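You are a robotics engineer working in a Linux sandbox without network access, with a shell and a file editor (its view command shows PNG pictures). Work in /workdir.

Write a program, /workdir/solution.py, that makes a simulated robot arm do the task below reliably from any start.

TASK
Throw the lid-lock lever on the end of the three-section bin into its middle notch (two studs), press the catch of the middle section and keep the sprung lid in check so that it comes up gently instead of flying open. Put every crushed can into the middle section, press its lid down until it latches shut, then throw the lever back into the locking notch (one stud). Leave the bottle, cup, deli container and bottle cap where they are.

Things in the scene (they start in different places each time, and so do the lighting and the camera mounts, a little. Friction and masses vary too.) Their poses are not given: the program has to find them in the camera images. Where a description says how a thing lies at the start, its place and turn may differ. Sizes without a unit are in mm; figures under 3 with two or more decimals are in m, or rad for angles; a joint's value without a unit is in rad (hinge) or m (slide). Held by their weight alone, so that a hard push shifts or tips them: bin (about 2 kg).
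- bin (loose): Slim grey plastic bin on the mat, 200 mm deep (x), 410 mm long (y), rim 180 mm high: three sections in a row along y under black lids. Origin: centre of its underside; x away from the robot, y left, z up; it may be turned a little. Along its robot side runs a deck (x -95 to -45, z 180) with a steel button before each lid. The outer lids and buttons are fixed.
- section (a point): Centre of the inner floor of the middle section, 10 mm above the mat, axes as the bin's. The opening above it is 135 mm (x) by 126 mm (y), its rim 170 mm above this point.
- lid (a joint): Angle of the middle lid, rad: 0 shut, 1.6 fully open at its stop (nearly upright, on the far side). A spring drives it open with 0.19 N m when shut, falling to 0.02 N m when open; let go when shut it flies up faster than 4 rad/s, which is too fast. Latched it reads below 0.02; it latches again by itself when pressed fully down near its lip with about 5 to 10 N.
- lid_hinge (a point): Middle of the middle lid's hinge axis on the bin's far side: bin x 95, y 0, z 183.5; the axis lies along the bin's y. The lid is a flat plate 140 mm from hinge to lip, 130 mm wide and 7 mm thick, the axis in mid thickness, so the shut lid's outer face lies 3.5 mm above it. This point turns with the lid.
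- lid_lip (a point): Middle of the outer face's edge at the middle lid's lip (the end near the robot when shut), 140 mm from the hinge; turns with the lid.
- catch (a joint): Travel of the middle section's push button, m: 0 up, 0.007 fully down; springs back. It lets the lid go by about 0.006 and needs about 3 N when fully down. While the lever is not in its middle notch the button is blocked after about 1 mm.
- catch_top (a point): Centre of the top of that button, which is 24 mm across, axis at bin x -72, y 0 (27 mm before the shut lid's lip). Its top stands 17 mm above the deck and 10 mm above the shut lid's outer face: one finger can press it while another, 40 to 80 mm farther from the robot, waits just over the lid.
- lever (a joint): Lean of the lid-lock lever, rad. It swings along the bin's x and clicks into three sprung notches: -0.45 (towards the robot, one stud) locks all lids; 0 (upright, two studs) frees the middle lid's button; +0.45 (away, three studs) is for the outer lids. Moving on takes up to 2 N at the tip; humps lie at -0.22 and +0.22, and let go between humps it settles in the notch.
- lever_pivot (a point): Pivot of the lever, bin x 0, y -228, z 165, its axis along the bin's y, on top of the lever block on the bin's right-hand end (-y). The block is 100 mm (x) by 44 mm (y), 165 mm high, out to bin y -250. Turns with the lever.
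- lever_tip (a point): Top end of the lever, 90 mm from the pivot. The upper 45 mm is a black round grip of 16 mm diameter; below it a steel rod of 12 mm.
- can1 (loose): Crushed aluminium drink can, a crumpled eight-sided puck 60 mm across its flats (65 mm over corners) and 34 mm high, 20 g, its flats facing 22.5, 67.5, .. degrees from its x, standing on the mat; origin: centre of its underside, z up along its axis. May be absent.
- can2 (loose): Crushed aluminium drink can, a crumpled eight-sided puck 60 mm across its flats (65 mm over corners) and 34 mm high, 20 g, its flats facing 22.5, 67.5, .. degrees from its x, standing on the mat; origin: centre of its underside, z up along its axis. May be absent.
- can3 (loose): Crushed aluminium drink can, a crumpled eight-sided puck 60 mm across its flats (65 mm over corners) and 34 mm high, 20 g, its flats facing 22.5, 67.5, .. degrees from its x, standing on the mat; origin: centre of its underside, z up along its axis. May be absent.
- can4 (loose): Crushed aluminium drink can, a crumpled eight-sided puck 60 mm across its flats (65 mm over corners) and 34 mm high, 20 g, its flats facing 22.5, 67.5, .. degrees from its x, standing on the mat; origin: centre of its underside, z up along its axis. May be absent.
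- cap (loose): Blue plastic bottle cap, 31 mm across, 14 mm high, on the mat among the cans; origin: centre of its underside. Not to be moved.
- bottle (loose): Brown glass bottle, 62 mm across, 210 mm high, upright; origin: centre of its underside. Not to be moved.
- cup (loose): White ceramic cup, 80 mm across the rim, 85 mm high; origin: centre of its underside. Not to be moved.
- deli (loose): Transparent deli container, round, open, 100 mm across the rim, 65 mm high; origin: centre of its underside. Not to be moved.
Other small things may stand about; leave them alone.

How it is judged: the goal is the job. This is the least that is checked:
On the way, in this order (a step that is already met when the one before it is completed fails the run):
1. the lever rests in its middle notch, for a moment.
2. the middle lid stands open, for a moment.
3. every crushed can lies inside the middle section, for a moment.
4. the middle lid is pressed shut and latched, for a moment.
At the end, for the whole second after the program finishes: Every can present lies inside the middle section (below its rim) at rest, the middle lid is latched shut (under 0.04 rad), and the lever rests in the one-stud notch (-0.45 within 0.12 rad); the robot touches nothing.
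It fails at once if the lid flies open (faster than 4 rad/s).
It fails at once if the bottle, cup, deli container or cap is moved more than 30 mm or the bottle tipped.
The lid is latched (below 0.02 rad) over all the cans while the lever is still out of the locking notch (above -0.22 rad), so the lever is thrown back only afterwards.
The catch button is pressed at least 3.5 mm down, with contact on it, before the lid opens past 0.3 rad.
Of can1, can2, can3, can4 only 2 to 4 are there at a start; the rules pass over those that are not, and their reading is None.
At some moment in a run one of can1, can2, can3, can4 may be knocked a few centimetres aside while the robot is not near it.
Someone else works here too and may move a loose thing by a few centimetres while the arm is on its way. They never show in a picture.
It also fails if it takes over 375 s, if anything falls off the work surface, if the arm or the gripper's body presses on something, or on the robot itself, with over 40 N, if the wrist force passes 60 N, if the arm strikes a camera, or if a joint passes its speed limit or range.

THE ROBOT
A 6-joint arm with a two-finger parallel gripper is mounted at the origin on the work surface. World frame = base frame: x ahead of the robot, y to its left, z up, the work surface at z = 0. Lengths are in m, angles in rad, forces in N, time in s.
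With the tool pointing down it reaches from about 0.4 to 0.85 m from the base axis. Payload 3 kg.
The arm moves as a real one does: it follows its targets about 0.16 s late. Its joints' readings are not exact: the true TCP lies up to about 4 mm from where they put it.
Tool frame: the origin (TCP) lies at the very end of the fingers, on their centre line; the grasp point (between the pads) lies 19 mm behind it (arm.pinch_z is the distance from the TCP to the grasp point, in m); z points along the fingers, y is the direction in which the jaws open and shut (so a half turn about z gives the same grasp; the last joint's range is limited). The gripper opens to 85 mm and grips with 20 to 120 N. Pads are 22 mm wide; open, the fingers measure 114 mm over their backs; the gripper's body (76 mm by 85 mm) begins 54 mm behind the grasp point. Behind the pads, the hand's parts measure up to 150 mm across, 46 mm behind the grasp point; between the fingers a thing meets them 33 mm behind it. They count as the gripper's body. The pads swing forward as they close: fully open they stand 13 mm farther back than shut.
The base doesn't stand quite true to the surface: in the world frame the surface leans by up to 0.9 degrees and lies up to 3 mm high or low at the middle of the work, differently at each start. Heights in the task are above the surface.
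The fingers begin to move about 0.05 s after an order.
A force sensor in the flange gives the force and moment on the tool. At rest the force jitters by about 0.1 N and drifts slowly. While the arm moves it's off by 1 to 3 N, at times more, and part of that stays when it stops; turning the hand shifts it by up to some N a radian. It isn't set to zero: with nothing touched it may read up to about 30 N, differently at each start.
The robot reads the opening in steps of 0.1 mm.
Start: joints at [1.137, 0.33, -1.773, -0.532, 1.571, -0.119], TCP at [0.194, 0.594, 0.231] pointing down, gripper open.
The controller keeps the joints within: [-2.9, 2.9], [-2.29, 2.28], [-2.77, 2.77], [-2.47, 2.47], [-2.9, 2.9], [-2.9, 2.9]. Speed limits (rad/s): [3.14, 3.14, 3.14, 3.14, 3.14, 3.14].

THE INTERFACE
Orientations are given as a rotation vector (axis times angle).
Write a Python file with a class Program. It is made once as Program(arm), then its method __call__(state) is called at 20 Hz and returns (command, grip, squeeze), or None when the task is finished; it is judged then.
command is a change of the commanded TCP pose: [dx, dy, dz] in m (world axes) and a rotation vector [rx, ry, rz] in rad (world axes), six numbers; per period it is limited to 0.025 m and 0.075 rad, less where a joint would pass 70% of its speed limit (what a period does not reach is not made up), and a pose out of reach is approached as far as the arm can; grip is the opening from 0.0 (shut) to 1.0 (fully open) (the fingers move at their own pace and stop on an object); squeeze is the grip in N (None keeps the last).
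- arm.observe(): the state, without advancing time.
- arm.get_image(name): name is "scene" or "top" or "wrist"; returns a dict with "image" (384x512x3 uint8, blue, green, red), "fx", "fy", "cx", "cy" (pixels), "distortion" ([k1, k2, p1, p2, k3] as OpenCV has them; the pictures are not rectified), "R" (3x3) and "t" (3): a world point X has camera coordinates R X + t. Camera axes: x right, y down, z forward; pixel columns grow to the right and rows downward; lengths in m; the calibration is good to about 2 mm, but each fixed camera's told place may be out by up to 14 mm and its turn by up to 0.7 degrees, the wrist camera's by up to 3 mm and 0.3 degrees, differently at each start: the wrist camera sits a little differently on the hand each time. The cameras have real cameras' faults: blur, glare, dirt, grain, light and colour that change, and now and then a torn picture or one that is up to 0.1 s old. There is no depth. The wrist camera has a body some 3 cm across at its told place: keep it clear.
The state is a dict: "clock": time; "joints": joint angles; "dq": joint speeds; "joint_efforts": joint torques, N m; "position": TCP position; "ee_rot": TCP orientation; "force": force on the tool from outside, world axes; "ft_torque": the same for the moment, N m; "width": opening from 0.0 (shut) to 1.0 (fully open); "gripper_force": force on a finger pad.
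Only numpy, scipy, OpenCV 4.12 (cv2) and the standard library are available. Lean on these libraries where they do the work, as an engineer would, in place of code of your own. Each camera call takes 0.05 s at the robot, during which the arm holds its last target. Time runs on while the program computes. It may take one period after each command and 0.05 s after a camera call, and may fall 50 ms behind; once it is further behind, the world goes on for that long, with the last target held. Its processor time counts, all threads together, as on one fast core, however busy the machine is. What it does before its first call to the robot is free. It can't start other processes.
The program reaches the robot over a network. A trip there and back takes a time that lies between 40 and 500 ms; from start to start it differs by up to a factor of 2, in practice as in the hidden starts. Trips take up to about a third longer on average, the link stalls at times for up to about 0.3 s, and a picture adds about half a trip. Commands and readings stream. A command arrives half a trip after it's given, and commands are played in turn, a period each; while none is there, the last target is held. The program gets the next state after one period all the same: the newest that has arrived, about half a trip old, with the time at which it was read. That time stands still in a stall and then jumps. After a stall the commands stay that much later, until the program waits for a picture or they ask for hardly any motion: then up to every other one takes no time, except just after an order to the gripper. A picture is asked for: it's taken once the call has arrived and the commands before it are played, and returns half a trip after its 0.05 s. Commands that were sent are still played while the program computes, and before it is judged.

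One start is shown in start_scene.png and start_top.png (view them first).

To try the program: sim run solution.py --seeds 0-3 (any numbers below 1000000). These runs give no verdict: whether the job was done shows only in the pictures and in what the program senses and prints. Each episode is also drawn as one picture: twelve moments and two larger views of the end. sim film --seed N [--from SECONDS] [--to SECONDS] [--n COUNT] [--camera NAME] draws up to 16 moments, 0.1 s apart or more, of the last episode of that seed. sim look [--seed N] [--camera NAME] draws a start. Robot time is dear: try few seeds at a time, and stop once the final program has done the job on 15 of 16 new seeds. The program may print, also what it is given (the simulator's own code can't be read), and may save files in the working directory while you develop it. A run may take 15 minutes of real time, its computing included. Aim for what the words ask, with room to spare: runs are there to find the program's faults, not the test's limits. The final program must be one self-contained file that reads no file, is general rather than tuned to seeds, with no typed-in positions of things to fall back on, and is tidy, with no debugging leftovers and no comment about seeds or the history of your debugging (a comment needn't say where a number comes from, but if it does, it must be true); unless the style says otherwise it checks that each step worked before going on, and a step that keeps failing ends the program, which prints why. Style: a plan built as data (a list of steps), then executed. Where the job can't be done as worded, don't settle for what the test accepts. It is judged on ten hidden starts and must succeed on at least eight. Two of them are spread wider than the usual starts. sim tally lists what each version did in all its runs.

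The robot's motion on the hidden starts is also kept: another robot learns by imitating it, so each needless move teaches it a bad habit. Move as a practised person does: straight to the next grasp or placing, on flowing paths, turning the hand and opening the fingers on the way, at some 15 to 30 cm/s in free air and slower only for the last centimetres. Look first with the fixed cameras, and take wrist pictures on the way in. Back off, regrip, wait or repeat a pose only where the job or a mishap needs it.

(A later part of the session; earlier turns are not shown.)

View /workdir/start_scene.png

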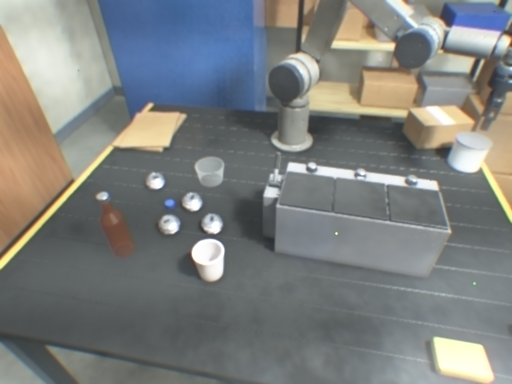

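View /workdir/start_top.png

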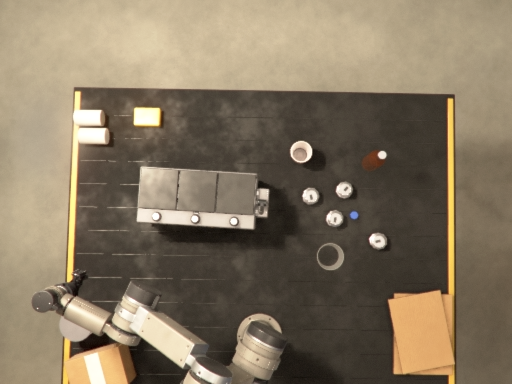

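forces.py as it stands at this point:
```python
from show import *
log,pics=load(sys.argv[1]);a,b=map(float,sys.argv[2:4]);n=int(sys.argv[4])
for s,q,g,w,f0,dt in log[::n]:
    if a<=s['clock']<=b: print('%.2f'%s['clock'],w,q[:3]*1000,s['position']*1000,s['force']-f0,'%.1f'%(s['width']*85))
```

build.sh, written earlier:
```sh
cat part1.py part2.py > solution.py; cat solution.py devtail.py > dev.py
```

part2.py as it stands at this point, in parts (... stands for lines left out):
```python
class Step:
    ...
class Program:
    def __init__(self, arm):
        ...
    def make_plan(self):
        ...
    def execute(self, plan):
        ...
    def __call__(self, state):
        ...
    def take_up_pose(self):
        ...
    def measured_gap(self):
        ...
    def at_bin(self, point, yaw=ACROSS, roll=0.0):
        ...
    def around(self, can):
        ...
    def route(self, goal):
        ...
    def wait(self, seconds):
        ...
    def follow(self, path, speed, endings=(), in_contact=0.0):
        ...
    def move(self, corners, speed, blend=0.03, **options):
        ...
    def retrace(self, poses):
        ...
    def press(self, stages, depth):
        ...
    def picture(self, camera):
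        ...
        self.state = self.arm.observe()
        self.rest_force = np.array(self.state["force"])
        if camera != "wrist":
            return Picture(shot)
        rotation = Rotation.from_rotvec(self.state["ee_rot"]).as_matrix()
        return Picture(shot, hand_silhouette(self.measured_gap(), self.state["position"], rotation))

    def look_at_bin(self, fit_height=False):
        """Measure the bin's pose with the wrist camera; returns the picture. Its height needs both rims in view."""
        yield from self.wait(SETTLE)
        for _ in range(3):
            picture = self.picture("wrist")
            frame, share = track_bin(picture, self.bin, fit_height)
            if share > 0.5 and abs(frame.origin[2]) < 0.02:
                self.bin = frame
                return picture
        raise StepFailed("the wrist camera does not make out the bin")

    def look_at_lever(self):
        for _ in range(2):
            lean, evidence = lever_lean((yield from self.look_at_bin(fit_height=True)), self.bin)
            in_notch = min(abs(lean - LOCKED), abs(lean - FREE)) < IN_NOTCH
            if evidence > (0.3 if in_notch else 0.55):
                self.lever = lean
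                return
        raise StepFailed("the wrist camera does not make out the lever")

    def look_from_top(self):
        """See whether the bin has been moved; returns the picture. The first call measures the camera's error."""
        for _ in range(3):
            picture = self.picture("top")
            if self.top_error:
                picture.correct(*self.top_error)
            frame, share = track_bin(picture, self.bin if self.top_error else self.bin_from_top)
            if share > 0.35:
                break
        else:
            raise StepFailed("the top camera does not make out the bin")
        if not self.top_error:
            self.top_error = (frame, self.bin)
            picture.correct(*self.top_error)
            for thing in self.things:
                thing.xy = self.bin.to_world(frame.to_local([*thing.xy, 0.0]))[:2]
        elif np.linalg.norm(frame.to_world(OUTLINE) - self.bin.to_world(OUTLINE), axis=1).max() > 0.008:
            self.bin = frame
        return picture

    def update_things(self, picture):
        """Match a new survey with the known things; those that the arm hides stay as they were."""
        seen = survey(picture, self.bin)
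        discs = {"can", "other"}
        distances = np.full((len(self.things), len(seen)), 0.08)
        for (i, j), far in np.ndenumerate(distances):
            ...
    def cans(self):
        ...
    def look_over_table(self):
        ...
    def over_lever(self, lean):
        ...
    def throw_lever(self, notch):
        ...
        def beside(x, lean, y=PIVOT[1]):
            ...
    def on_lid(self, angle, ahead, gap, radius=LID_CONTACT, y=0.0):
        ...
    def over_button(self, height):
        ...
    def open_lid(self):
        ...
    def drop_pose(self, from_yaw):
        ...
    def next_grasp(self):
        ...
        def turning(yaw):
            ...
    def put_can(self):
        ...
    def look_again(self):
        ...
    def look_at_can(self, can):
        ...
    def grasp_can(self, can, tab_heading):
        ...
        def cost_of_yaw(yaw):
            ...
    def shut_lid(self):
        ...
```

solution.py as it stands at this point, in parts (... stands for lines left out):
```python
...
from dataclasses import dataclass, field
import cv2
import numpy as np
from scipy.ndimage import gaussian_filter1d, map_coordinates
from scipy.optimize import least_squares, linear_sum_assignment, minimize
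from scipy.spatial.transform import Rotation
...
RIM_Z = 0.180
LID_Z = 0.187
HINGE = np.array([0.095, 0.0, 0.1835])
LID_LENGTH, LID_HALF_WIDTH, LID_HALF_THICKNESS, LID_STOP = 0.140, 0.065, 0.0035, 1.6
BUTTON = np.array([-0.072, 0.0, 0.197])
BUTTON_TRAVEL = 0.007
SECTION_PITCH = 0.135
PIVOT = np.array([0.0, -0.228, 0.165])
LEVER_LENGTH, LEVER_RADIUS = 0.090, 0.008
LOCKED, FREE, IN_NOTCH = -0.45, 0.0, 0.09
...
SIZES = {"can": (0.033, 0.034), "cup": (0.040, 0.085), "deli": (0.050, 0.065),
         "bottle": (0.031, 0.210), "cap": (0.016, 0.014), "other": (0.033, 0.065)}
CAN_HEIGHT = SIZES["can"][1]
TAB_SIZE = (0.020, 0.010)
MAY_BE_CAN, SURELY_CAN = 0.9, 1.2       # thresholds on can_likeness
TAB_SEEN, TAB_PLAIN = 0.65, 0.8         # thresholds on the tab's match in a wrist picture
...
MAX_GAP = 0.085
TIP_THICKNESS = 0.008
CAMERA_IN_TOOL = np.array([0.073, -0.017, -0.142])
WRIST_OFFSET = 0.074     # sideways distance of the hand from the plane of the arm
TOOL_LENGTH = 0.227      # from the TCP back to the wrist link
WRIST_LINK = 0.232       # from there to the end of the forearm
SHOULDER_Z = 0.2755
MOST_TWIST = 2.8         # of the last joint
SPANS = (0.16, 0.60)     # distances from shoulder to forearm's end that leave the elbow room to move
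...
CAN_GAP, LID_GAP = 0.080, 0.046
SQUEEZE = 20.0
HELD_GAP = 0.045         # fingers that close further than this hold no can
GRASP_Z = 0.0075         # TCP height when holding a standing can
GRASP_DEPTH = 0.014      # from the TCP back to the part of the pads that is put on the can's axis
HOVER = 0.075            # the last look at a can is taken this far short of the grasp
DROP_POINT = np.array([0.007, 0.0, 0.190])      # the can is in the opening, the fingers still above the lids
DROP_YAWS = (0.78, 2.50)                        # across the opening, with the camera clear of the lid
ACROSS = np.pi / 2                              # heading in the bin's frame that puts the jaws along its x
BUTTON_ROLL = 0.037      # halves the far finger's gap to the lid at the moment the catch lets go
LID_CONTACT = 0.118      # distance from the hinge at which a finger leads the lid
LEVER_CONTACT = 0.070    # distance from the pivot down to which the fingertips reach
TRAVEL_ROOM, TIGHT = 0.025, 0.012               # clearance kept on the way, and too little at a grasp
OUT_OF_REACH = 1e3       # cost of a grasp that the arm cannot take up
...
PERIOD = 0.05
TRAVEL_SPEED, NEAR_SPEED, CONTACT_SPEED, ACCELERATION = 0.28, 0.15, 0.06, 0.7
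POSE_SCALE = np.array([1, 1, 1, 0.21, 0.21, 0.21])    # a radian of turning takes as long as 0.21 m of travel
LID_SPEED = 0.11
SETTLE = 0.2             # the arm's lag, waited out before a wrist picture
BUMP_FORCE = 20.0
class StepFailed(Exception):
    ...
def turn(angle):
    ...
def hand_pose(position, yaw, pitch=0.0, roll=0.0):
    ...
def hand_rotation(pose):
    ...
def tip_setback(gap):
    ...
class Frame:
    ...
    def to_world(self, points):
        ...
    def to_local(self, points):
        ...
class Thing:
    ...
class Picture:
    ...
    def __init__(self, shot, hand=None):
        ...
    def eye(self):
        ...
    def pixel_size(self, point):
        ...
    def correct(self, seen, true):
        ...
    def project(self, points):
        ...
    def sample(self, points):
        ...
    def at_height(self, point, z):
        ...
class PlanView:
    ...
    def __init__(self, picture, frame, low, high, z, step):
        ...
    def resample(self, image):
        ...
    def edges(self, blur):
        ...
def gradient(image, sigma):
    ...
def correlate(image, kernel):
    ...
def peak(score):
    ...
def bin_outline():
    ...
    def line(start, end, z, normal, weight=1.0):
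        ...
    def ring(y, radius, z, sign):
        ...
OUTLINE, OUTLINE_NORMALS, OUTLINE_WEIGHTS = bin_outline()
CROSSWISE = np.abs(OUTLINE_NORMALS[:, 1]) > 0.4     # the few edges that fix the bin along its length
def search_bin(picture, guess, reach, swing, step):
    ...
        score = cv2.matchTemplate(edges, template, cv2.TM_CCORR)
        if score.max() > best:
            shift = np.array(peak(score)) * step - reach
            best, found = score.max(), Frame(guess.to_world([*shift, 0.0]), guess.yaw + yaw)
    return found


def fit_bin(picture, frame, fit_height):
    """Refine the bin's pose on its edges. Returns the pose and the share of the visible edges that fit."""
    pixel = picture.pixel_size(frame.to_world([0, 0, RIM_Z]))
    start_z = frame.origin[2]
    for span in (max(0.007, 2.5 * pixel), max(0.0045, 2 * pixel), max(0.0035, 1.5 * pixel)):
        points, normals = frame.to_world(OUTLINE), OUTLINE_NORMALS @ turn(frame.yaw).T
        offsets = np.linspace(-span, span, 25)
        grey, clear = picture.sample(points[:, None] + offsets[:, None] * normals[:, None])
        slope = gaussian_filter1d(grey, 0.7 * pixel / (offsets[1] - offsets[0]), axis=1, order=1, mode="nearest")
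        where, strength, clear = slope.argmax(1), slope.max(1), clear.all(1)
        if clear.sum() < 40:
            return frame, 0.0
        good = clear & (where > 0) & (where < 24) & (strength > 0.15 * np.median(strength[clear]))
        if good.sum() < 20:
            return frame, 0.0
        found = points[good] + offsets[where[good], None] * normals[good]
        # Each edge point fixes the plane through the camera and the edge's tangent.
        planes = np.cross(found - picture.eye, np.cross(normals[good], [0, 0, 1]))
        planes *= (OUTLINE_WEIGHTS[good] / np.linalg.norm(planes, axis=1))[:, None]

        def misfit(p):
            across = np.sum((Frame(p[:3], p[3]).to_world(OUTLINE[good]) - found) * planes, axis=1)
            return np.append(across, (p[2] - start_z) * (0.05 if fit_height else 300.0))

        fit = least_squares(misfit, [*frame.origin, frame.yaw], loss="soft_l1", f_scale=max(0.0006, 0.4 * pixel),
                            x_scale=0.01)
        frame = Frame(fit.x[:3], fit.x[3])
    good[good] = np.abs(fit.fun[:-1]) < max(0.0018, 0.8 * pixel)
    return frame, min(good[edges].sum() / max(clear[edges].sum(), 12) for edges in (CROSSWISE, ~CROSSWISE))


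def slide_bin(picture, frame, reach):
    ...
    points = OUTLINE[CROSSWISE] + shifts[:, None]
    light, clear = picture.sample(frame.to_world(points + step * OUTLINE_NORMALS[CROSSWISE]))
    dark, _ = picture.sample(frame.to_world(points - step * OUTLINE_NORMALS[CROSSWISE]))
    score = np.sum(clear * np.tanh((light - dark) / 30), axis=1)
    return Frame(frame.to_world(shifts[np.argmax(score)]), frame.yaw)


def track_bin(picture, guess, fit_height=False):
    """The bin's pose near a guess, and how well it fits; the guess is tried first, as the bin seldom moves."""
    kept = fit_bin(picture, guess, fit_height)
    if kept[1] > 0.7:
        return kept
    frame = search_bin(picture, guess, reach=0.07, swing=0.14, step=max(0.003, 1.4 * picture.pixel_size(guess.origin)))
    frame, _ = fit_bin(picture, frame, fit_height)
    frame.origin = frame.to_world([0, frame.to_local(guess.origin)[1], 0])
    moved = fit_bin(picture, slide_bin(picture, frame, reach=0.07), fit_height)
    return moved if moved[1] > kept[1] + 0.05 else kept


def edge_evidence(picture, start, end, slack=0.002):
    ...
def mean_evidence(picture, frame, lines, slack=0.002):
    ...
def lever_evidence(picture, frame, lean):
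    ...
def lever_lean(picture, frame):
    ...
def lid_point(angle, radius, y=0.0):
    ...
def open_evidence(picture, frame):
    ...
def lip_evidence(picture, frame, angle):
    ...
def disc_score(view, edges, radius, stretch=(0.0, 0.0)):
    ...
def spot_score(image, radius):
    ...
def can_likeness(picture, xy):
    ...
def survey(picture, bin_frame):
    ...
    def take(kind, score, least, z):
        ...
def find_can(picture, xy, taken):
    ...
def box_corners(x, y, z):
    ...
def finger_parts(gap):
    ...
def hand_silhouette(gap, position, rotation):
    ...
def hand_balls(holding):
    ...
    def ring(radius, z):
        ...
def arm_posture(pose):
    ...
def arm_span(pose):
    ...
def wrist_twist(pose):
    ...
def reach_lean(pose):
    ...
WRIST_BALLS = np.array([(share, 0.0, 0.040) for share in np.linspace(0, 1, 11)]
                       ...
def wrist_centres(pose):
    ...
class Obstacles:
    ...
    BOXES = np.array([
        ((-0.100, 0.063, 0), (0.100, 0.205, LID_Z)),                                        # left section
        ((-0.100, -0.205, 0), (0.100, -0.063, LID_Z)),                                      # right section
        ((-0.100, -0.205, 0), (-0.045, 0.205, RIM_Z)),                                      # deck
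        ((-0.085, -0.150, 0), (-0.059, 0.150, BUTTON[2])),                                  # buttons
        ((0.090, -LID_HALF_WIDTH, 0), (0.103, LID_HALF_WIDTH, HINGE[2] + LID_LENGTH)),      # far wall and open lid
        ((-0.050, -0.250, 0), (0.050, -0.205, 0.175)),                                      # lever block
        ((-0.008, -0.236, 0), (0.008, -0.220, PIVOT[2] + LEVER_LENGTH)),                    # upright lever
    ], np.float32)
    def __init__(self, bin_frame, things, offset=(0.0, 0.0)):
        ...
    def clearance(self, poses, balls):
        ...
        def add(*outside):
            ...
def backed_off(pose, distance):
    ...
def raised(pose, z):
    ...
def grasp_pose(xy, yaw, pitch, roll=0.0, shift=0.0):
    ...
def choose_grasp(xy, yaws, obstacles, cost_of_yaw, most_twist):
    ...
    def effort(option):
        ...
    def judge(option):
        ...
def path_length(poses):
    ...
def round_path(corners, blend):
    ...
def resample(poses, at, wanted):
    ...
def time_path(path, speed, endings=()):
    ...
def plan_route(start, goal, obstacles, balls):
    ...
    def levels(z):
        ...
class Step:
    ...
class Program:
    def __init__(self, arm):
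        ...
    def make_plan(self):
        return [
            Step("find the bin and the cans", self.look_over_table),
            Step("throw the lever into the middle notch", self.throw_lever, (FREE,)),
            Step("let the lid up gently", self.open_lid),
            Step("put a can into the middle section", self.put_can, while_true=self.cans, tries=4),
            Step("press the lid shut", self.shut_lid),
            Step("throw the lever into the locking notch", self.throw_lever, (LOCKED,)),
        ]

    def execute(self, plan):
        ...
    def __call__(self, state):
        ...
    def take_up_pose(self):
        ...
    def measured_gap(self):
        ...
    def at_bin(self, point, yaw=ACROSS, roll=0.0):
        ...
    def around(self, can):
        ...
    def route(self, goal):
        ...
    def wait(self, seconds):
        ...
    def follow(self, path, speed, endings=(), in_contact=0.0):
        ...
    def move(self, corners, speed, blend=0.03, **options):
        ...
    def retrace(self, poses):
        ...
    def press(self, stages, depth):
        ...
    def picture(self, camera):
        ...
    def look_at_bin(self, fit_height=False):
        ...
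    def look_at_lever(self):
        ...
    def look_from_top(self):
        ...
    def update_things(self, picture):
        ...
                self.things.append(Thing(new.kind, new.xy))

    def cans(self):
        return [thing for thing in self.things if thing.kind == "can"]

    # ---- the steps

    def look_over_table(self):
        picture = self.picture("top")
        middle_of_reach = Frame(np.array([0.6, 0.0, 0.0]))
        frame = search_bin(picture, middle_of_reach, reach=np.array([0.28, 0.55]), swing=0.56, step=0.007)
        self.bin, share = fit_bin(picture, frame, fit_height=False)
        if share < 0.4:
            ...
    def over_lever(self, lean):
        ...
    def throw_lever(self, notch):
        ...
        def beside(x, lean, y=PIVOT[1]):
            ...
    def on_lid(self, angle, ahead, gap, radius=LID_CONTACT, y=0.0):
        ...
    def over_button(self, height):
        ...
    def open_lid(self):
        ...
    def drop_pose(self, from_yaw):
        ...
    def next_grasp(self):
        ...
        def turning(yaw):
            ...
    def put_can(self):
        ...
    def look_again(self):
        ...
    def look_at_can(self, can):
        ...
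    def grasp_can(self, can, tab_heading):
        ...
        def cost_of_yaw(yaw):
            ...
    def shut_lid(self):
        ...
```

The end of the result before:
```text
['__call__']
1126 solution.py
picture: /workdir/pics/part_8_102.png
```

```bash
cd /workdir && md5sum solution.py && sim run solution.py --seeds 200-203
```

```text
6062e82e1ae32362aff225e428643bff  solution.py
seed 200: ran (53.85 s, 1.87 s of it while the program computed)
  peaks (forces smoothed over 0.04 s; joint_speed as a share of its limit): {'wrist_N': 18.66, 'joint_speed': 0.45}
  printed:
    Trying again to press the lid shut: the wrist camera does not make out the bin
    Trying again to press the lid shut: the wrist camera does not make out the bin
    Giving up: could not press the lid shut: the wrist camera does not make out the bin
seed 201: ran (56.83 s, 1.43 s of it while the program computed)
  peaks (forces smoothed over 0.04 s; joint_speed as a share of its limit): {'wrist_N': 16.95, 'joint_speed': 0.33}; upsets: ['can3 knocked at 9.7 s']
  printed:
    3 cans are in, the lid is latched and the lever is in its locking notch.
seed 202: ran (46.81 s, 1.24 s of it while the program computed)
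  peaks (forces smoothed over 0.04 s; joint_speed as a share of its limit): {'wrist_N': 16.47, 'joint_speed': 0.34}; upsets: ['can2 knocked at 35.7 s']
  printed:
    2 cans are in, the lid is latched and the lever is in its locking notch.
seed 203: ran (49.19 s, 0.96 s of it while the program computed)
  peaks (forces smoothed over 0.04 s; joint_speed as a share of its limit): {'wrist_N': 16.68, 'joint_speed': 0.34}; upsets: ['can3 knocked at 13.2 s']
  printed:
    2 cans are in, the lid is latched and the lever is in its locking notch.
seed 200 drawn, picture: /workdir/pics/film_22_200.png
seed 201 drawn, picture: /workdir/pics/film_22_201.png
seed 202 drawn, picture: /workdir/pics/film_22_202.png
seed 203 drawn, picture: /workdir/pics/film_22_203.png
4 run
```

```bash
cd /workdir && sim run dev.py --seeds 200 && python3 checks.py 15; cat show.py
```

View /workdir/pics/film_22_200.png

```text
seed 200: ran (53.96 s, 1.87 s of it while the program computed)
  peaks (forces smoothed over 0.04 s; joint_speed as a share of its limit): {'wrist_N': 18.77, 'joint_speed': 0.45}
  printed:
    log 15
    Trying again to press the lid shut: the wrist camera does not make out the bin
    Trying again to press the lid shut: the wrist camera does not make out the bin
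    Giving up: could not press the lid shut: the wrist camera does not make out the bin
seed 200 drawn, picture: /workdir/pics/film_23_200.png
1 run
run 15 T 51.1
  4.0 look_at_lever q 0.40 0.94 d [ 7.7 11.9  1.2] 0.59 z 1.2 lever -0.45 ev 0.73
  7.0 look_at_lever q 0.91 0.91 d [ 0.4 -0.4 -0.6] 0.05 z 0.6 lever 0.00 ev 0.67
  9.3 open_lid q 0.91 0.91 d [3.9 1.7 0. ] 0.01 z 0.6 open 0.31 null 0.29
  16.1 open_lid q 0.67 0.67 d [-0.3 -1.8 -0. ] -0.13 z 0.6 open 0.60 null 0.25
  16.7 top q 0.74 [-11.2 -11.    0. ] -0.34
  19.5 can can top like 2.79 (array([-5. ,  2.5]), 'tab 0.96 like 3.30')
  24.6 top q 0.73 [-11.4 -11.3   0. ] -0.44
  28.1 can can top like 4.01 (array([-5.,  1.]), 'tab 0.96 like 2.49')
  33.2 top q 0.72 [-11.4 -11.    0. ] -0.43
  41.0 shut_lid q 0.31 0.31 d [ 1.6  0.5 -0. ] 0.30 z 0.6 lip 0.65 0.05
  41.4 shut_lid q 0.47 0.47 d [ 1.6  0.6 -0. ] 0.39 z 0.6 lip 0.70 0.08
  41.9 shut_lid q 0.44 0.44 d [ 1.5  0.5 -0. ] 0.35 z 0.6 lip 0.73 0.12
  46.3 shut_lid q 0.36 0.42 d [ 1.6  0.7 -0. ] 0.32 z 0.6 lip 0.68 0.08
  46.8 shut_lid q 0.44 0.44 d [ 1.5  0.4 -0. ] 0.40 z 0.6 lip 0.69 0.08
  47.2 shut_lid q 0.42 0.42 d [ 1.5  0.5 -0. ] 0.37 z 0.6 lip 0.70 0.08
  51.5 shut_lid q 0.36 0.36 d [ 1.5  0.3 -0. ] 0.29 z 0.6 lip 0.67 0.08
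  52.0 shut_lid q 0.42 0.42 d [ 1.5  0.3 -0. ] 0.36 z 0.6 lip 0.69 0.08
  52.5 shut_lid q 0.44 0.44 d [ 1.5  0.3 -0. ] 0.35 z 0.6 lip 0.68 0.07
   open_lid/press n 55 Fmax 14.9 travel 9.7;   shut_lid/press n 107 Fmax 18.8 travel 12.2;   throw_lever n 110 Fmax 4.8 travel -55.1;   put_can n 293 Fmax 31.0 travel 155.8;
   widths ['59.3', '59.5']
import pickle,sys
from solution import *
np.set_printoptions(precision=1,suppress=True,linewidth=200)
def load(k):
    f=open(f'data/r_{k}.pkl','rb');o=([],[])
    if int(k)<3: return pickle.load(f)
    try:
        while 1: t,x=pickle.load(f);o[t].append(x)
    except Exception: return o
def pic(sh):
    st=sh['st']
    return Picture(sh,hand_silhouette(st['width']*.085,st['position'],Rotation.from_rotvec(st['ee_rot']).as_matrix())) if sh['name']=='wrist' else Picture(sh)
def sheet(ims,n,fn):
    ims=list(ims)
    while len(ims)%n: ims.append(ims[0]*0)
    cv2.imwrite(fn,np.vstack([np.hstack(ims[i:i+n]) for i in range(0,len(ims),n)]))
if __name__=='__main__':
    log,pics=load(sys.argv[1]);last=None
    for s,q,g,w,f0,dt in log:
        if w!=last or dt>.1: print('%.1f'%s['clock'],w,q[:3]*1000,np.degrees(q[3:]),'cpu %.2f'%dt)
        last=w
    ims=[]
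    for sh in pics:
        im=sh['image'].copy();cv2.putText(im,'%.1f %s'%(sh['st']['clock'],sh['where']),(0,12),0,.4,(0,255,0));ims.append(im)
        if sh['bin']: print(sh['name'],sh['bin'][0]*1000,'%.2f'%np.degrees(sh['bin'][1]),[(k[:3],(xy*1000).round().tolist(),round(float(l),1)) for k,xy,l in sh['things']])
    sheet(ims,3,'m1.png')
```

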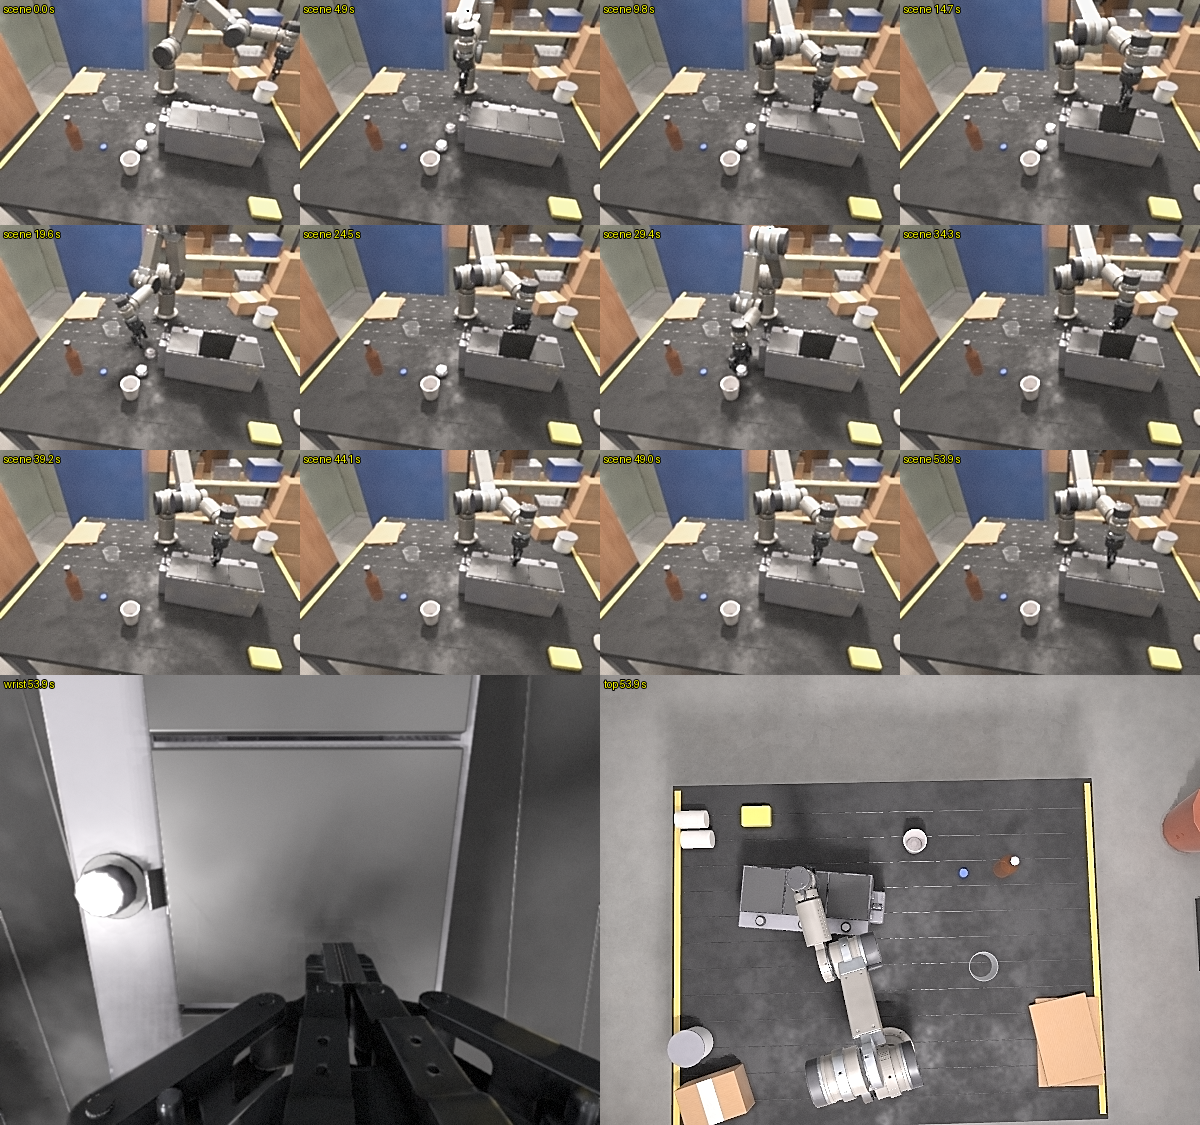

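```bash
cd /workdir && cat > t13.py <<'E'
from show import *
import solution as S,inspect
src=inspect.getsource(S.fit_bin).replace("    return frame, min(","    LAST[:]=[good,clear,points+offsets[where,None]*normals,strength]\n    return frame, min(")
LAST=[];g=dict(vars(S),LAST=LAST);exec(src,g)
ims=[]
for k,idx in [(15,2),(15,3),(15,9),(15,10),(14,-3),(14,-2)]:
    log,pics=load(k);sh=[p for p in pics if p['where'][0]!='look_over_table'][idx];p=pic(sh)
    f,q=g['fit_bin'](p,Frame(*sh['bin']),False);good,clear,pts,st=LAST
    im=cv2.resize(sh['image'],None,fx=1.3,fy=1.3)
    for P,F,a,c in zip(p.project(f.to_world(OUTLINE)),p.project(pts),good,clear):
        if c: cv2.circle(im,tuple((P*1.3).astype(int)),2,(0,255,0) if a else (0,0,255),-1); 
        if c and not a: cv2.circle(im,tuple((F*1.3).astype(int)),1,(255,0,0),-1)
    print(k,idx,q,[(good[e].sum(),clear[e].sum()) for e in (CROSSWISE,~CROSSWISE)]);ims.append(im)
sheet(ims,3,'m1.png')
E
python3 t13.py; python3 forces.py 15 19.5 31 3 | head -90
```

View /workdir/m1.png

```text
15 2 0.9130434782608695 [(np.int64(21), np.int64(23)), (np.int64(61), np.int64(63))]
15 3 0.6666666666666666 [(np.int64(48), np.int64(72)), (np.int64(154), np.int64(167))]
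15 9 0.3055555555555556 [(np.int64(11), np.int64(36)), (np.int64(78), np.int64(87))]
15 10 0.4722222222222222 [(np.int64(17), np.int64(36)), (np.int64(82), np.int64(87))]
14 -3 0.6206896551724138 [(np.int64(29), np.int64(36)), (np.int64(54), np.int64(87))]
14 -2 0.9166666666666666 [(np.int64(33), np.int64(36)), (np.int64(82), np.int64(87))]
19.67 put_can/grasp_can/follow [455.  -79.7  80.1] [455.2 -80.1  81.8] [-0.1 -0.1 -0.2] 79.9
19.82 put_can/grasp_can/follow [453.8 -76.4  73.6] [455.1 -80.   81.6] [ 0.1 -0.1 -0.1] 79.9
19.96 put_can/grasp_can/follow [451.8 -70.5  61.9] [455.1 -80.   81.4] [ 0.3 -0.   0.2] 79.9
20.12 put_can/grasp_can/follow [450.9 -63.3  46.5] [454.8 -79.2  79.4] [ 0.  -0.3  0.7] 79.9
20.27 put_can/grasp_can/follow [451.6 -56.7  31.1] [453.5 -76.5  72.3] [ 0.4 -0.8 -0. ] 79.9
20.40 put_can/grasp_can/follow [452.5 -53.1  22.6] [451.8 -73.4  62.2] [-0.1 -0.2  0.5] 79.9
20.57 put_can/grasp_can/follow [453.5 -50.   14.9] [451.  -66.7  45.6] [ 0.  -0.8  0.1] 79.9
20.72 put_can/grasp_can/follow [453.9 -48.8  11.8] [451.2 -60.9  32.4] [ 0.3  0.1 -0.5] 79.9
20.86 put_can/grasp_can/wait [453.9 -48.8  11.8] [451.8 -57.2  23.8] [ 0.8 -0.9 -0.3] 79.9
21.02 put_can/grasp_can/wait [453.9 -48.8  11.8] [451.5 -52.1  15.2] [-0.1 -0.3  0.1] 79.9
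21.17 put_can/follow [453.9 -48.8  15.8] [451.3 -49.   12. ] [1.8 0.3 1.5] 66.4
21.30 put_can/follow [453.9 -48.8  33.8] [451.6 -48.5  11.9] [-6.9 -5.8 12.1] 59.4
21.48 put_can/follow [453.9 -48.8  67.2] [451.6 -48.5  11.9] [-10.2  -5.7  14.3] 59.4
21.62 put_can/follow [453.9 -48.8 108.7] [452.5 -48.7  16.4] [-0.   0.4 -1.1] 59.3
21.77 put_can/follow [453.9 -48.8 150.4] [455.5 -49.8  36. ] [-0.  -0.9 -1.7] 59.3
21.92 put_can/follow [453.9 -48.8 192.1] [454.7 -49.4  67.8] [ 1.3 -0.2 -1.1] 59.3
22.07 put_can/follow [454.5 -46.  233.4] [453.5 -48.7 106.2] [ 0.6  0.  -0. ] 59.3
22.22 put_can/follow [456.8 -35.2 268.5] [454.  -49.  147.3] [ 1.2 -0.4  0.5] 59.3
22.37 put_can/follow [461.1 -15.6 293. ] [454.5 -48.8 188.7] [ 0.3 -0.4 -0.2] 59.3
22.52 put_can/follow [467.5  13.2 306.9] [455.9 -44.5 229.5] [ 0.4 -0.3  0.2] 59.3
22.66 put_can/follow [475.4  49.3 309.9] [458.4 -33.5 262.5] [ 1.3 -1.4  0.2] 59.3
22.82 put_can/follow [483.4  86.  306.7] [462.7 -13.  288.5] [ 0.4 -2.5  0.7] 59.3
22.97 put_can/follow [491.5 122.7 303.1] [466.8  16.3 300. ] [-0.3 -0.8 -1.9] 59.3
23.12 put_can/follow [499.6 159.3 299. ] [474.4  50.9 307.1] [ 0.7 -1.8 -0.2] 59.3
23.27 put_can/follow [507.4 195.  289.5] [482.1  87.1 305.1] [ 1.5 -0.7 -1. ] 59.3
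23.42 put_can/follow [514.  225.2 270.6] [490.  123.6 301.8] [ 0.6 -0.1  0. ] 59.3
23.56 put_can/follow [518.3 244.7 243.4] [498.9 158.1 299.3] [-0.3 -0.6  0.4] 59.3
23.72 put_can/follow [520.  252.5 218.8] [507.6 195.4 289.5] [ 0.1 -1.3 -0.4] 59.3
23.87 put_can/follow [520.5 254.5 203.3] [512.2 224.3 268.7] [ 0.1 -1.8  0.4] 59.3
24.02 put_can/follow [520.6 255.  192.1] [515.8 243.4 242.3] [ 0.8 -1.2 -0.7] 59.3
24.17 put_can/wait [520.6 255.1 190.6] [520.9 253.2 223.7] [0.1 0.1 1. ] 59.3
24.76 put_can/follow [520.6 255.1 192.1] [520.8 255.6 191.7] [-0.1 -0.   0.3] 59.3
24.93 put_can/follow [520.6 255.1 204.8] [520.7 255.5 191.4] [-0.5 -0.4  0.4] 70.9
25.09 put_can/follow [520.6 255.1 233.2] [520.6 255.4 191.3] [-0.3 -0.4  0.3] 79.9
25.24 put_can/follow [521.2 252.2 272.9] [519.7 255.1 190.9] [ 0.1 -0.2  0.5] 79.9
25.38 put_can/follow [523.5 240.6 304.6] [518.5 254.7 201.1] [-0.5 -0.9  0.3] 79.9
25.38 put_can/follow [527.4 220.7 321.3] [518.5 254.7 201.1] [-0.5 -0.9  0.3] 79.9
25.68 put_can/follow [533.2 191.3 324.5] [519.5 255.  259.4] [-0.   0.7  1.4] 79.9
25.85 put_can/follow [540.6 153.7 314.1] [518.9 253.2 278.7] [-0.9  0.9 -0.1] 79.9
25.99 put_can/follow [548.  116.2 297.6] [521.6 242.  301.7] [-0.1  0.5  0.9] 79.9
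26.14 put_can/follow [555.4  78.8 280.8] [526.2 220.7 316.7] [-0.3  0.3  1.1] 79.9
26.29 put_can/follow [562.7  41.4 264. ] [534.6 190.  322.6] [-0.3  0.8  2.9] 79.9
26.43 put_can/follow [570.    4.8 245.5] [540.4 157.5 313.1] [-1.1  1.4  0.4] 79.9
26.59 put_can/follow [576.4 -27.9 220.6] [548.9 116.  300.3] [0.1 1.2 0.8] 79.9
26.74 put_can/follow [581.5 -53.6 188.5] [556.6  78.7 284. ] [-0.2  1.4  0.5] 79.9
26.89 put_can/follow [584.7 -70.2 150.6] [564.4  41.4 267. ] [-0.9  0.1  0.5] 79.9
27.04 put_can/follow [586.2 -77.4 113.9] [572.    5.5 247.3] [-0.2  0.1  1.4] 79.9
27.18 put_can/follow [586.4 -78.7  90.7] [578.4 -24.6 223.1] [-0.3  0.1  1.5] 79.9
27.34 put_can/follow [586.4 -78.7  82.8] [584.1 -50.7 188.7] [-0.3 -0.   2.2] 79.9
27.49 put_can/look_at_can/wait [586.4 -78.7  82.5] [587.5 -66.7 151.1] [-0.5 -2.2  0.5] 79.9
27.64 put_can/grasp_can/follow [586.4 -78.7  82.3] [588.8 -73.5 117.3] [ 0.7 -1.1 -1. ] 79.9
28.27 put_can/grasp_can/follow [586.4 -78.9  78.6] [586.7 -78.3  83.6] [-0.4  0.3  0.1] 79.9
28.43 put_can/grasp_can/follow [586.2 -79.5  68.9] [586.5 -78.5  83.2] [-0.3 -0.1  0.2] 79.9
28.57 put_can/grasp_can/follow [586.1 -80.1  57.7] [586.4 -78.6  82.5] [0.2 0.1 0.5] 79.9
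28.73 put_can/grasp_can/follow [586.  -80.5  41.4] [586.4 -78.9  77.7] [ 1.   0.1 -0.1] 79.9
28.87 put_can/grasp_can/follow [585.9 -80.7  26. ] [586.2 -79.4  69.7] [0.  0.4 0. ] 79.9
29.03 put_can/grasp_can/follow [585.9 -80.7  16.8] [586.1 -80.   56.8] [ 0.6 -0.8  0.4] 79.9
29.18 put_can/grasp_can/follow [585.9 -80.7   9. ] [585.9 -80.4  40.7] [ 0.1  0.5 -0.7] 79.9
29.32 put_can/grasp_can/wait [585.9 -80.7   7.5] [585.  -80.3  27.2] [ 0.6 -0.2 -1.3] 79.9
29.48 put_can/grasp_can/wait [585.9 -80.7   7.5] [583.7 -80.   16.2] [ 0.  -0.7 -0.4] 79.9
29.63 put_can/follow [585.9 -80.7   7.8] [583.4 -80.    9.2] [ 0.2 -0.3  0. ] 79.9
29.78 put_can/follow [585.9 -80.7  15.8] [584.8 -80.3   7.8] [ 0.6 -0.1  0.5] 61.5
29.93 put_can/follow [585.9 -80.7  39.2] [585.3 -80.4   8.1] [0.3 0.5 0.3] 59.5
30.06 put_can/follow [585.9 -80.7  77. ] [585.5 -80.5   8.1] [-2.8  0.8  3. ] 59.5
30.23 put_can/follow [585.9 -80.7 118.9] [586.3 -80.7  14.8] [ 0.1  0.5 -1.8] 59.5
30.37 put_can/follow [585.7 -79.6 160.7] [588.4 -81.3  35.5] [ 0.3 -0.7 -0.8] 59.5
30.53 put_can/follow [584.1 -71.3 201.4] [587.2 -80.9  72.7] [ 0.8 -0.5 -0.6] 59.5
30.68 put_can/follow [580.5 -53.  237.5] [586.4 -80.8 112.4] [ 1.5 -0.8  0. ] 59.5
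30.83 put_can/follow [575.1 -24.9 266. ] [586.2 -80.7 153.9] [-0.1 -0.1 -0.6] 59.5
30.98 put_can/follow [568.2  10.4 285.8] [584.6 -76.7 192.3] [ 0.9 -2.  -0.8] 59.5
```

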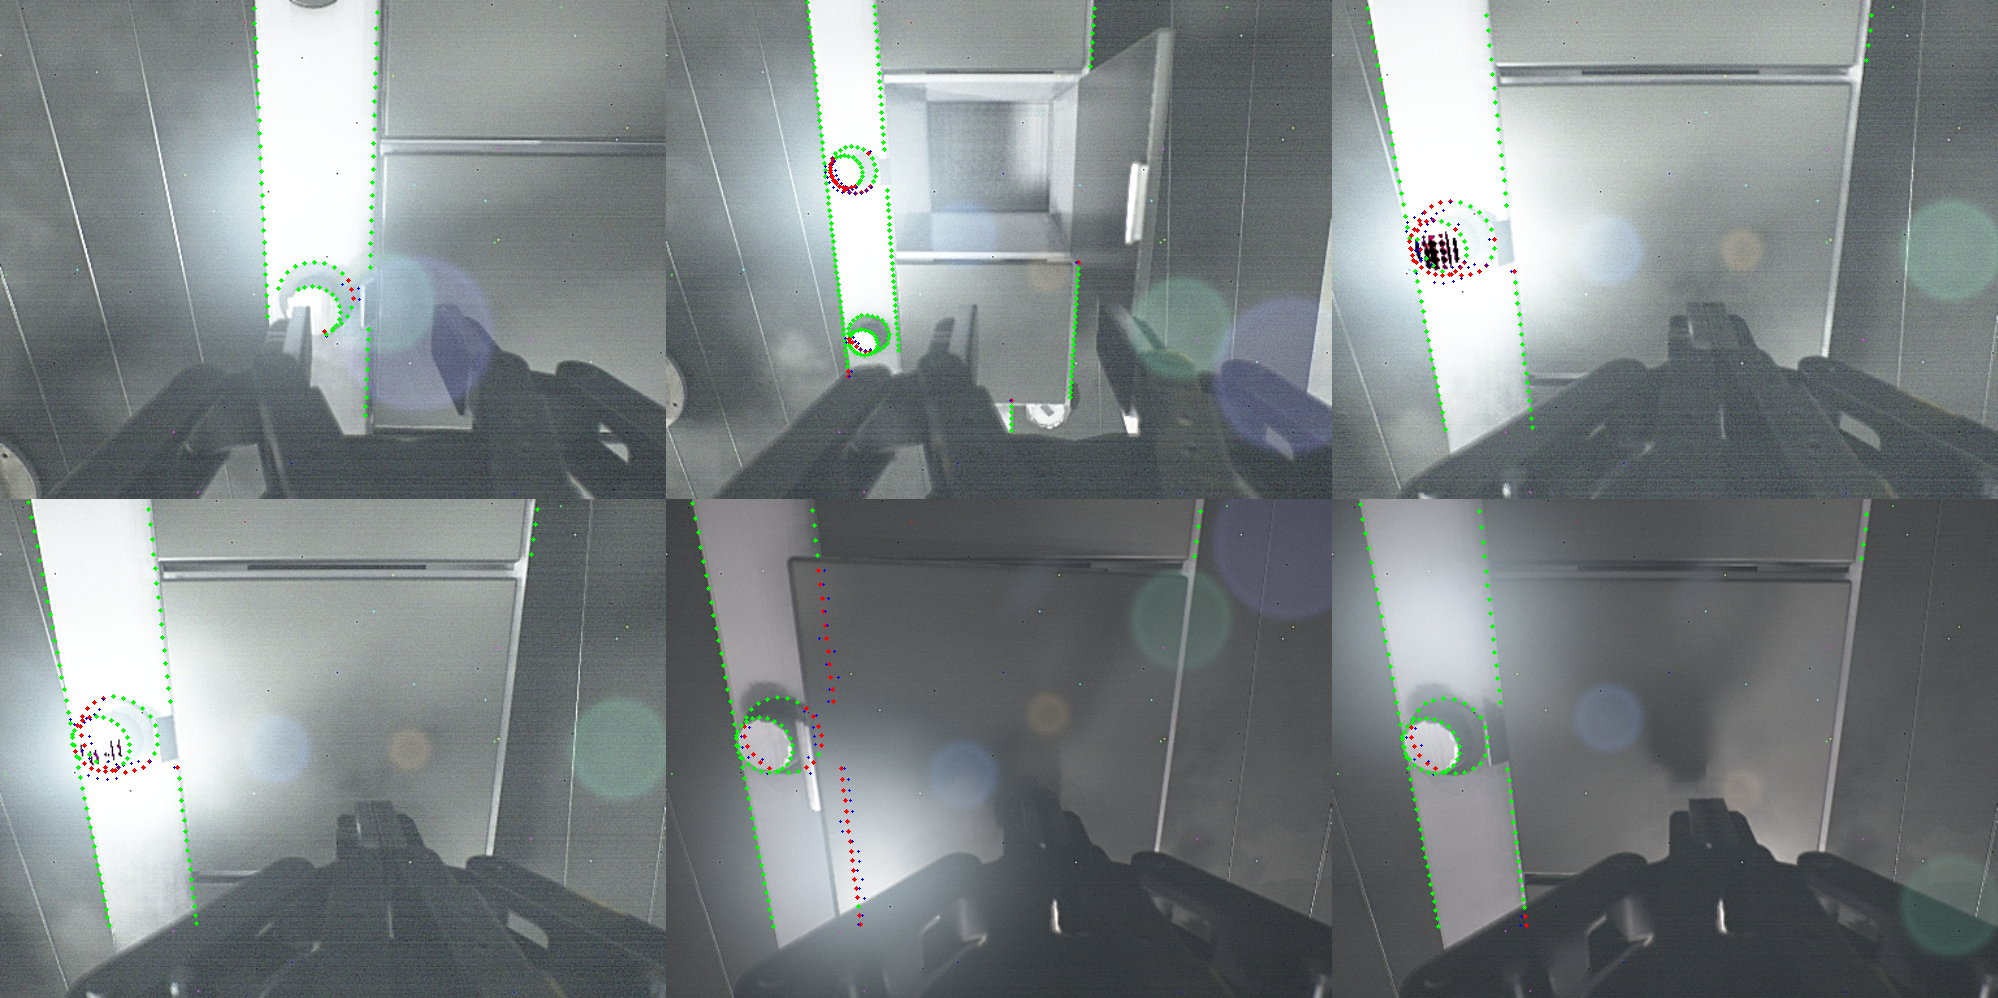

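```bash
cd /workdir && cat > e.py <<'E'
def rep(f,a,b):
    s=open(f).read(); assert s.count(a)==1,(a,s.count(a)); open(f,'w').write(s.replace(a,b))
rep('part1.py','''def fit_bin(picture, frame, fit_height):
    """Refine the bin's pose on its edges. Returns the pose and the share of the visible edges that fit."""
''','''def fit_bin(picture, frame, fit_height, judged=(CROSSWISE, ~CROSSWISE)):
    """Refine the bin's pose on its edges. Returns it and the least share that fits in a judged set of edges."""
''')
rep('part1.py',"for edges in (CROSSWISE, ~CROSSWISE))","for edges in judged)")
rep('part1.py','''    frame, _ = fit_bin(picture, frame, fit_height)
    frame.origin = frame.to_world([0, frame.to_local(guess.origin)[1], 0])
    moved = fit_bin(picture, slide_bin(picture, frame, reach=0.07), fit_height)
''','''    frame = abreast(fit_bin(picture, frame, fit_height)[0], guess)
    moved = fit_bin(picture, slide_bin(picture, frame, reach=0.07), fit_height)
''')
rep('part1.py','''def track_bin(''','''def abreast(frame, other):
    """The bin's frame slid along its length until it is abreast of another."""
    return Frame(frame.to_world([0, frame.to_local(other.origin)[1], 0]), frame.yaw)


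def track_bin(''')
rep('part2.py','''                self.bin = frame
                return picture
        raise StepFailed("the wrist camera does not make out the bin")
''','''                self.bin = frame
                return picture
            # Glare can wash out the buttons; long sides that are still in their place then vouch for the bin.
            frame, share = fit_bin(picture, self.bin, fit_height=False, judged=[~CROSSWISE])
            if share > 0.72:
                self.bin = abreast(frame, self.bin)
                return picture
        self.lever = None    # so that the bin is next seen from over the lever, where most of its edges show
        raise StepFailed("the wrist camera does not make out the bin")
''')
E
python3 e.py && sh build.sh && cat > t14.py <<'E'
from show import *
rng=np.random.default_rng(0);A=[];B=[]
for k in range(8,16):
    log,pics=load(k)
    for sh in pics:
        if sh['where'][0]!='look_at_bin': continue
        p=pic(sh);f,q=track_bin(p,Frame(*sh['bin']),sh['where'][1]=='look_at_lever')
        A.append((round(fit_bin(p,f,False,[~CROSSWISE])[1],2),round(q,2),sh['where'][1],k))
        for i in range(4):
            d=[rng.choice([-1,1])*rng.uniform(.013,.035),rng.uniform(-.02,.02),0];g=Frame(f.to_world(d),f.yaw);h,s=fit_bin(p,g,False,[~CROSSWISE])
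            B.append((round(s,2),round(abs(f.to_local(h.origin)[0])*1000)))
print([(float(a),float(b),c,d) for a,b,c,d in sorted(A)[:10]],len(A));print([(float(a),b) for a,b in sorted(B)[-25:]],len(B))
E
python3 t14.py
```

```text
[(0.62, 0.62, 'shut_lid', 14), (0.89, 0.89, 'open_lid', 9), (0.89, 0.89, 'open_lid', 9), (0.89, 0.89, 'open_lid', 12), (0.9, 0.84, 'open_lid', 12), (0.9, 0.86, 'shut_lid', 11), (0.91, 0.31, 'shut_lid', 15), (0.91, 0.93, 'look_at_lever', 9), (0.92, 0.42, 'shut_lid', 15), (0.92, 0.44, 'shut_lid', 15)] 58
[(0.72, 16), (0.72, 25), (0.72, 42), (0.73, 25), (0.73, 28), (0.73, 34), (0.74, 14), (0.74, 15), (0.74, 20), (0.75, 16), (0.75, 22), (0.76, 22), (0.76, 32), (0.77, 13), (0.77, 20), (0.77, 22), (0.78, 20), (0.79, 17), (0.79, 28), (0.79, 34), (0.8, 26), (0.81, 13), (0.82, 15), (0.84, 16), (0.91, 25)] 232
```

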